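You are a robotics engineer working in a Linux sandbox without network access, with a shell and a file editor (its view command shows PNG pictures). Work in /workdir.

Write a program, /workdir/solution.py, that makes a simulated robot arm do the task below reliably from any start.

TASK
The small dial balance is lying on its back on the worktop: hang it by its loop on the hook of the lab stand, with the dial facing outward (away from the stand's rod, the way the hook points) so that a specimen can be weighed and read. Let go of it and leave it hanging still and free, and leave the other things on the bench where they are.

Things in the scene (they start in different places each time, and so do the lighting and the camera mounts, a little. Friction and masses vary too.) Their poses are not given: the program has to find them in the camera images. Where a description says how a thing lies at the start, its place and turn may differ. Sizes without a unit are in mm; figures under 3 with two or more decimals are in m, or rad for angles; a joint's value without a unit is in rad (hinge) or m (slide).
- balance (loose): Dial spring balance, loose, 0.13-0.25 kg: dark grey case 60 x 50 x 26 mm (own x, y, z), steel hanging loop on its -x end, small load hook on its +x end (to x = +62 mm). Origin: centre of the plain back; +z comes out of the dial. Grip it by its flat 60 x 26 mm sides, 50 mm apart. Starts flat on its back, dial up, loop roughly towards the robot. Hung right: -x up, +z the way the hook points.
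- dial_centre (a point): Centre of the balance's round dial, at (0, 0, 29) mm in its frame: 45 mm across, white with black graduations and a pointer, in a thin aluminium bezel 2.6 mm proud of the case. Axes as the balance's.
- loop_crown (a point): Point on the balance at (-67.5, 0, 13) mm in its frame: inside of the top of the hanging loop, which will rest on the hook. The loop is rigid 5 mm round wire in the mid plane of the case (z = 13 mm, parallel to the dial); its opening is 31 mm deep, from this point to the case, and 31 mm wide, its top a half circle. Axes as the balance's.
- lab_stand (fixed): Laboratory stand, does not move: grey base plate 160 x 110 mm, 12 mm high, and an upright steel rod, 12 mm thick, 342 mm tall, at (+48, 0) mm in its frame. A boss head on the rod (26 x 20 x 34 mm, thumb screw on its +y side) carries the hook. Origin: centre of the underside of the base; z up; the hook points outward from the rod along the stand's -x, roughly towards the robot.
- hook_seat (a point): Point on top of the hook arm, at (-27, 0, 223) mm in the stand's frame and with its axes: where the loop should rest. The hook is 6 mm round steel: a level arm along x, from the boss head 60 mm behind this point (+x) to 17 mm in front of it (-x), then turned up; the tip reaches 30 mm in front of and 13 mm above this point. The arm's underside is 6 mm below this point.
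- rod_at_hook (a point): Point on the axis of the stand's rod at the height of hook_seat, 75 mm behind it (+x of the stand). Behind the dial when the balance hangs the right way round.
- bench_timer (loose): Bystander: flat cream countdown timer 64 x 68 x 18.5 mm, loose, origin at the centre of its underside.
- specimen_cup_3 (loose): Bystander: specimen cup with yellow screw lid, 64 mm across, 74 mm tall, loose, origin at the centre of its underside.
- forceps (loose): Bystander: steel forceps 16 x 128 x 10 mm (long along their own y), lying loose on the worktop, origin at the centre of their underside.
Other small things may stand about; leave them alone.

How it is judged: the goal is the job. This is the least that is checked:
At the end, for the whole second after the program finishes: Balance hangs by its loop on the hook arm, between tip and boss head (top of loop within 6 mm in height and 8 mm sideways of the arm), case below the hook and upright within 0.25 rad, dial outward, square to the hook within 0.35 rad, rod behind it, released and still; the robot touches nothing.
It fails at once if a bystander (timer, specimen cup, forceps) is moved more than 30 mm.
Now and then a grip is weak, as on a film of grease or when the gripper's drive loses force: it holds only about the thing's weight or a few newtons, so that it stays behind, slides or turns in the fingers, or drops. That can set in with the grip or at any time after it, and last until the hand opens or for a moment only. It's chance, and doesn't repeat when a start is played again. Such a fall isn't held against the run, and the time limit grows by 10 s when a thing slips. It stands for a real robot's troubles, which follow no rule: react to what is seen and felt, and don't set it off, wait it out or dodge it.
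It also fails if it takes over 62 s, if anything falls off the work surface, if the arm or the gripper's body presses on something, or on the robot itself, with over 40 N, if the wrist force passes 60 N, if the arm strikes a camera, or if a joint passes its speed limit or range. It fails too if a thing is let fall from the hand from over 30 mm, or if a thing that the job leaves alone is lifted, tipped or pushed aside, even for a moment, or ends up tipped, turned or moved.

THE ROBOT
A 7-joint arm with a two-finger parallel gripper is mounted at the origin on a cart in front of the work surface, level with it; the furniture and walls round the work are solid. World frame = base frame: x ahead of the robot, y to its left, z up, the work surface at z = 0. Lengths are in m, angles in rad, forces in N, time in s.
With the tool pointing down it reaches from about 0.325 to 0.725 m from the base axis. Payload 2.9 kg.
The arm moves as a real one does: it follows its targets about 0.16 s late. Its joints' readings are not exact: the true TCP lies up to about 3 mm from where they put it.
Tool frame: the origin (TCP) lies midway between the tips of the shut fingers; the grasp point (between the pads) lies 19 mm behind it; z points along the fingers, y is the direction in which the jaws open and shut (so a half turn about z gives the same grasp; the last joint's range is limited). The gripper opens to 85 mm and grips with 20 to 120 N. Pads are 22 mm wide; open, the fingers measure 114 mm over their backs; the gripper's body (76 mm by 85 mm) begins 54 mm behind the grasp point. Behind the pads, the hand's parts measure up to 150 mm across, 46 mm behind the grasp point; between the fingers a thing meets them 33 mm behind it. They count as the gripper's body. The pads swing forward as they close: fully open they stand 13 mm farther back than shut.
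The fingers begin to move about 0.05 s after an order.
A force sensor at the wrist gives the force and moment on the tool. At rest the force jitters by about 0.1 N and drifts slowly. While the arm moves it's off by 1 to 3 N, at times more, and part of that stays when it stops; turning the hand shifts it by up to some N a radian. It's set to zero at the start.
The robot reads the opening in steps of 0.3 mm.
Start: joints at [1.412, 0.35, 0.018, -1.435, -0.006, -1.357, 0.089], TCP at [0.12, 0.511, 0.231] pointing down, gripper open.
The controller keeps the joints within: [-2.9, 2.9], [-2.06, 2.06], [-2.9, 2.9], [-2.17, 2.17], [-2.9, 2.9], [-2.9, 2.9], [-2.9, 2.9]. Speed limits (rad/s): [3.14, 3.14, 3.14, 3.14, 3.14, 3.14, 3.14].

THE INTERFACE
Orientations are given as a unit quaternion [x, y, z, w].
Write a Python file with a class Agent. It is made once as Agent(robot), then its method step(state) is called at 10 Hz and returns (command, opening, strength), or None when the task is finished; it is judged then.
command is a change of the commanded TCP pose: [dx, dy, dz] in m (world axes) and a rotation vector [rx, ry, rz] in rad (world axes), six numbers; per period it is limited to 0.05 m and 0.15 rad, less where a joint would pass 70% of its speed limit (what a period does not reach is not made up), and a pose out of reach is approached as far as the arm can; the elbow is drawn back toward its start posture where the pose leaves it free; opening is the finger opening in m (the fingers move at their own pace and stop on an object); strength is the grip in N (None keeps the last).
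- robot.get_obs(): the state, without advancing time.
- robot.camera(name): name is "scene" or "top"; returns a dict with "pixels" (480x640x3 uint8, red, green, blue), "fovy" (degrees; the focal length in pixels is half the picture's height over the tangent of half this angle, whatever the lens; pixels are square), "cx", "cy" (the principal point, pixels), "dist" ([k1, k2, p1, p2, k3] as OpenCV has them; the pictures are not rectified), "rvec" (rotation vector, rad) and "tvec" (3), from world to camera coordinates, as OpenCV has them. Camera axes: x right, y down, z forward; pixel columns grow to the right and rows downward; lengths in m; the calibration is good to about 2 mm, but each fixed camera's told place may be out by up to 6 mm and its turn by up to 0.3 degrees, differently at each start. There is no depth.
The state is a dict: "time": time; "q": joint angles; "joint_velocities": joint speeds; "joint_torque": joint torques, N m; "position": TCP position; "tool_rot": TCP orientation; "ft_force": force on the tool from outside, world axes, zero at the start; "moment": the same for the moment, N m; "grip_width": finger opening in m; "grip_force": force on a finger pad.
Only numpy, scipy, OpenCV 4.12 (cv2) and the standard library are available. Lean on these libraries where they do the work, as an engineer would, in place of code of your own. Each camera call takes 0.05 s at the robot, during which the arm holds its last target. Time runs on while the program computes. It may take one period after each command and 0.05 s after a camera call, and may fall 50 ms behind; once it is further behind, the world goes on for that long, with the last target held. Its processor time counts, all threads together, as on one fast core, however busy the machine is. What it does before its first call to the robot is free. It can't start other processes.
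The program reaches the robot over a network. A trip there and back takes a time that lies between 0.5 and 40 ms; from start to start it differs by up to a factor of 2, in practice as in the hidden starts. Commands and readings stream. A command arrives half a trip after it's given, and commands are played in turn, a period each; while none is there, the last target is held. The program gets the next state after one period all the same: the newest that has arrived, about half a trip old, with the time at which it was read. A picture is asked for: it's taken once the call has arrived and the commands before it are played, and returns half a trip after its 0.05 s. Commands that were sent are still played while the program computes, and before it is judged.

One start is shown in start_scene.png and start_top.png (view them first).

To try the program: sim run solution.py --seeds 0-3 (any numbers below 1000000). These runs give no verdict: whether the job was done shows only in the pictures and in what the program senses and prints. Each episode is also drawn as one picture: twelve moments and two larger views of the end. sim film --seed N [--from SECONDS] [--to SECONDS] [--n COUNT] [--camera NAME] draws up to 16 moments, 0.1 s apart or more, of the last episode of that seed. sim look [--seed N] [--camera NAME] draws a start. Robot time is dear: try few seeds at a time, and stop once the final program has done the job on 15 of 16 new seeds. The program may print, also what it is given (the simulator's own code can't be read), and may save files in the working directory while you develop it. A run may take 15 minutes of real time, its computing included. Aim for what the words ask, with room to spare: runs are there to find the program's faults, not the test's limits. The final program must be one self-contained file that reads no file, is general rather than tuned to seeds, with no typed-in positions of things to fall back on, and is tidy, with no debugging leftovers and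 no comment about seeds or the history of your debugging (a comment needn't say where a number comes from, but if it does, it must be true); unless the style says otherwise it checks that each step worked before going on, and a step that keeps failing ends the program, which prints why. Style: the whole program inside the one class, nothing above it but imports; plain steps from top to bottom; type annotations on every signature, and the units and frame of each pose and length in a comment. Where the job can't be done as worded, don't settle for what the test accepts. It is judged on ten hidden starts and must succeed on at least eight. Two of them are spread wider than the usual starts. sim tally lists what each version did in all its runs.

View /workdir/start_scene.png

View /workdir/start_top.png

```bash
cd /workdir; ls -la; sim --help; sim run --help; sim look --help; sim film --help; nproc; python3 -c "import cv2,scipy,numpy;print(cv2.__version__,scipy.__version__,numpy.__version__)"
```

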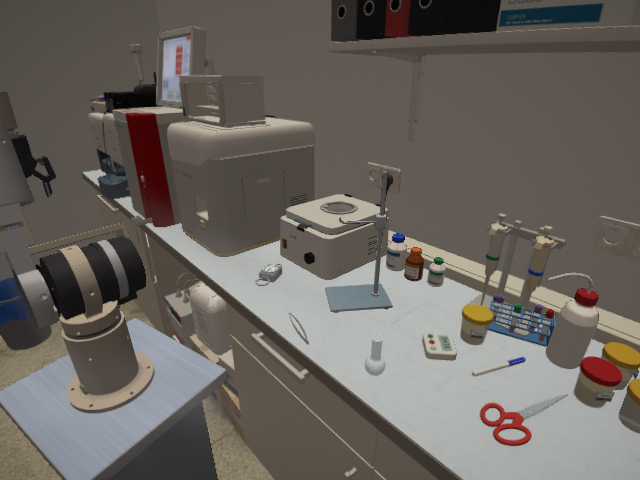

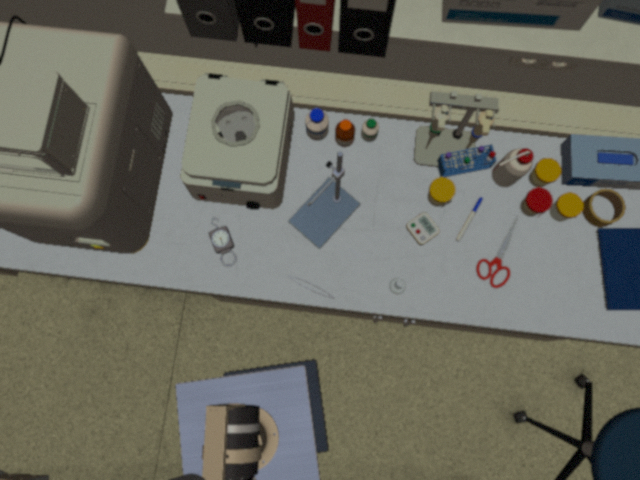

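```text
total 792
drwxr-xr-x  3 agent agent   4096 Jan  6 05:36 .
drwxr-xr-x 23 root  root    4096 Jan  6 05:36 ..
drwxr-xr-x  2 agent agent   4096 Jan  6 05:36 pics
-rw-r--r--  1 agent agent 341929 Jan  1  1970 start_scene.png
-rw-r--r--  1 agent agent 454497 Jan  1  1970 start_top.png
usage: sim [-h] {run,look,film,tally} ...

positional arguments:
  {run,look,film,tally}

options:
  -h, --help            show this help message and exit
usage: sim run [-h] [--seeds SEEDS] [--film] program

positional arguments:
  program

options:
  -h, --help     show this help message and exit
  --seeds SEEDS
  --film
usage: sim look [-h] [--seed SEED] [--camera CAMERA]

options:
  -h, --help       show this help message and exit
  --seed SEED
  --camera CAMERA
usage: sim film [-h] [--seed SEED] [--from START] [--to STOP] [--n N]
                [--camera CAMERA]

options:
  -h, --help       show this help message and exit
  --seed SEED
  --from START
  --to STOP
  --n N
  --camera CAMERA
4
4.12.0 1.16.1 2.3.5
```

```bash
cd /workdir; mkdir -p data; cat > grab.py <<'E'
import numpy as np, pickle, time
class Agent:
    def __init__(s, robot):
        s.r=robot
    def step(s, st):
        d={'st':st}
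        for n in ('scene','top'):
            d[n]=[s.r.camera(n) for _ in range(3)]
        print({k:v for k,v in st.items()})
        for n in ('scene','top'): print({k:v for k,v in d[n][0].items() if k!='pixels'})
        import os
        k=len(os.listdir('data'))
        pickle.dump(d,open('data/g%d_%d.pkl'%(k,int(abs(d['top'][0]['tvec'][0])*1e5)),'wb'))
        return None
E
time sim run grab.py --seeds 0-3; ls data pics; sim look --seed 1; sim tally
```

```text
seed 0: ran (1.72 s)
  peaks (forces smoothed over 0.04 s; joint_speed as a share of its limit): {'wrist_N': 0.01, 'joint_speed': 0.0}
  printed:
    {'time': 0.0, 'q': array([ 1.40879672,  0.34978556,  0.02233147, -1.43474809, -0.00615341,
           -1.35599854,  0.09058296]), 'joint_velocities': array([-0.00079044, -0.00137091, -0.00048949,  0.0006055 , -0.00037698,
            0.00058877,  0.00021043]), 'joint_torque': array([-1.54067226e-02, -3.50608911e+01, -1.11897676e+00,  1.72575582e+01,
           -2.08856359e+00, -5.48984191e-02,  1.49805103e-02]), 'position': array([0.11914951, 0.51194293, 0.23101767]), 'tool_rot': array([ 7.83659069e-01,  6.21190359e-01, -1.49711140e-04, -9.88855301e-04]), 'ft_force': array([0., 0., 0.]), 'moment': array([-0.00348258, -0.00225266, -0.00523835]), 'grip_force': 0.0, 'grip_width': 0.085536}
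    {'fovy': 66.53995575743994, 'cx': 324.6724824523833, 'cy': 248.54136925501544, 'dist': array([-0.04086965,  0.        ,  0.        ,  0.        ,  0.        ]), 'rvec': array([ 1.79395729, -1.02406748,  0.61191741]), 'tvec': array([-0.42276045,  0.24417361,  0.69598348])}
    {'fovy': 44.69951414621714, 'cx': 321.35166744613485, 'cy': 236.282650976457, 'dist': array([-0.01138803,  0.        ,  0.        ,  0.        ,  0.        ]), 'rvec': array([ 2.10710594, -2.1161626 ,  0.22355235]), 'tvec': array([-0.20693836,  0.47187384,  1.36538296])}
seed 1: ran (1.73 s)
  peaks (forces smoothed over 0.04 s; joint_speed as a share of its limit): {'wrist_N': 0.01, 'joint_speed': 0.0}
  printed:
    {'time': 0.0, 'q': array([ 1.40882277,  0.34980943,  0.02229514, -1.43477403, -0.00614605,
           -1.35592963,  0.09053146]), 'joint_velocities': array([-6.63958770e-04, -1.04970356e-03,  1.16064535e-03,  1.35372895e-03,
           -2.68415579e-04, -6.77434664e-05,  4.58224785e-04]), 'joint_torque': array([-1.32219254e-02, -3.50446341e+01, -1.11116144e+00,  1.72769103e+01,
           -2.07408209e+00, -4.86546052e-02,  1.47259699e-02]), 'position': array([0.11915251, 0.5119513 , 0.23099628]), 'tool_rot': array([ 7.83646035e-01,  6.21206798e-01, -1.41245004e-04, -9.93652310e-04]), 'ft_force': array([0., 0., 0.]), 'moment': array([ 0.00516926, -0.01182702,  0.00349914]), 'grip_force': 0.0, 'grip_width': 0.085536}
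    {'fovy': 66.53995575743994, 'cx': 324.6724824523833, 'cy': 248.54136925501544, 'dist': array([-0.04086965,  0.        ,  0.        ,  0.        ,  0.        ]), 'rvec': array([ 1.80803552, -1.00214449,  0.63226238]), 'tvec': array([-0.4243239 ,  0.2465131 ,  0.67404126])}
    {'fovy': 44.69951414621714, 'cx': 321.35166744613485, 'cy': 236.282650976457, 'dist': array([-0.01138803,  0.        ,  0.        ,  0.        ,  0.        ]), 'rvec': array([ 2.1066823 , -2.14644654,  0.20263193]), 'tvec': array([-0.21815254,  0.44042593,  1.37105805])}
seed 2: ran (1.7 s)
  peaks (forces smoothed over 0.04 s; joint_speed as a share of its limit): {'wrist_N': 0.01, 'joint_speed': 0.0}
  printed:
    {'time': 0.0, 'q': array([ 1.40885784,  0.34981033,  0.02231189, -1.43475052, -0.00617439,
           -1.35590873,  0.09054882]), 'joint_velocities': array([ 6.13629282e-04, -7.04616289e-04,  7.45134041e-04, -2.50453030e-05,
           -3.75185511e-04, -5.09058764e-04,  1.90868501e-04]), 'joint_torque': array([-1.57000045e-02, -3.50595561e+01, -1.13545876e+00,  1.72573809e+01,
           -2.08410982e+00, -5.37950820e-02, -2.60396869e-03]), 'position': array([0.11913759, 0.51197312, 0.23100554]), 'tool_rot': array([ 7.83633827e-01,  6.21222190e-01, -1.17900566e-04, -1.00073979e-03]), 'ft_force': array([0., 0., 0.]), 'moment': array([ 0.00130186,  0.00679189, -0.00369912]), 'grip_force': 0.0, 'grip_width': 0.085536}
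    {'fovy': 66.53995575743994, 'cx': 324.6724824523833, 'cy': 248.54136925501544, 'dist': array([-0.04086965,  0.        ,  0.        ,  0.        ,  0.        ]), 'rvec': array([ 1.82067111, -1.00421596,  0.63402394]), 'tvec': array([-0.43225337,  0.23003871,  0.70296965])}
    {'fovy': 44.69951414621714, 'cx': 321.35166744613485, 'cy': 236.282650976457, 'dist': array([-0.01138803,  0.        ,  0.        ,  0.        ,  0.        ]), 'rvec': array([ 2.08463865, -2.13798554,  0.210816  ]), 'tvec': array([-0.20899006,  0.46078827,  1.39548913])}
seed 3: ran (1.77 s)
  peaks (forces smoothed over 0.04 s; joint_speed as a share of its limit): {'wrist_N': 0.01, 'joint_speed': 0.0}
  printed:
    {'time': 0.0, 'q': array([ 1.40883257,  0.34980564,  0.02228587, -1.43475348, -0.00611098,
           -1.35594336,  0.09055704]), 'joint_velocities': array([ 1.62159969e-04, -5.33916679e-04,  5.61275195e-05,  1.76332183e-04,
           -7.94215670e-04, -1.25051236e-03,  7.80780278e-05]), 'joint_torque': array([ 8.05053503e-04, -3.50526139e+01, -1.12697118e+00,  1.72425341e+01,
           -2.08453247e+00, -4.43591310e-02,  1.81188683e-02]), 'position': array([0.11914178, 0.51195572, 0.23100454]), 'tool_rot': array([ 7.83655981e-01,  6.21194225e-01, -1.48123054e-04, -1.00849945e-03]), 'ft_force': array([0., 0., 0.]), 'moment': array([-0.00344037, -0.00478273, -0.00731362]), 'grip_force': 0.0, 'grip_width': 0.085536}
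    {'fovy': 66.53995575743994, 'cx': 324.6724824523833, 'cy': 248.54136925501544, 'dist': array([-0.04086965,  0.        ,  0.        ,  0.        ,  0.        ]), 'rvec': array([ 1.83549478, -0.95428777,  0.63828203]), 'tvec': array([-0.42046567,  0.23274913,  0.69870186])}
    {'fovy': 44.69951414621714, 'cx': 321.35166744613485, 'cy': 236.282650976457, 'dist': array([-0.01138803,  0.        ,  0.        ,  0.        ,  0.        ]), 'rvec': array([ 2.10524625, -2.13232716,  0.1996941 ]), 'tvec': array([-0.21508707,  0.45485094,  1.39313695])}
4 run
data:
g0_21815.pkl
g1_20899.pkl
g2_20693.pkl
g3_21508.pkl

pics:
picture: /workdir/pics/look_1.png
version 1, grab.py: 4 runs, on seeds 0-3; peak wrist force 0 N, highest fall 0 mm, largest shift of a thing to be left alone 0 mm
The program as it stands hasn't run.

real	0m6.702s
user	0m0.024s
sys	0m0.000s
```

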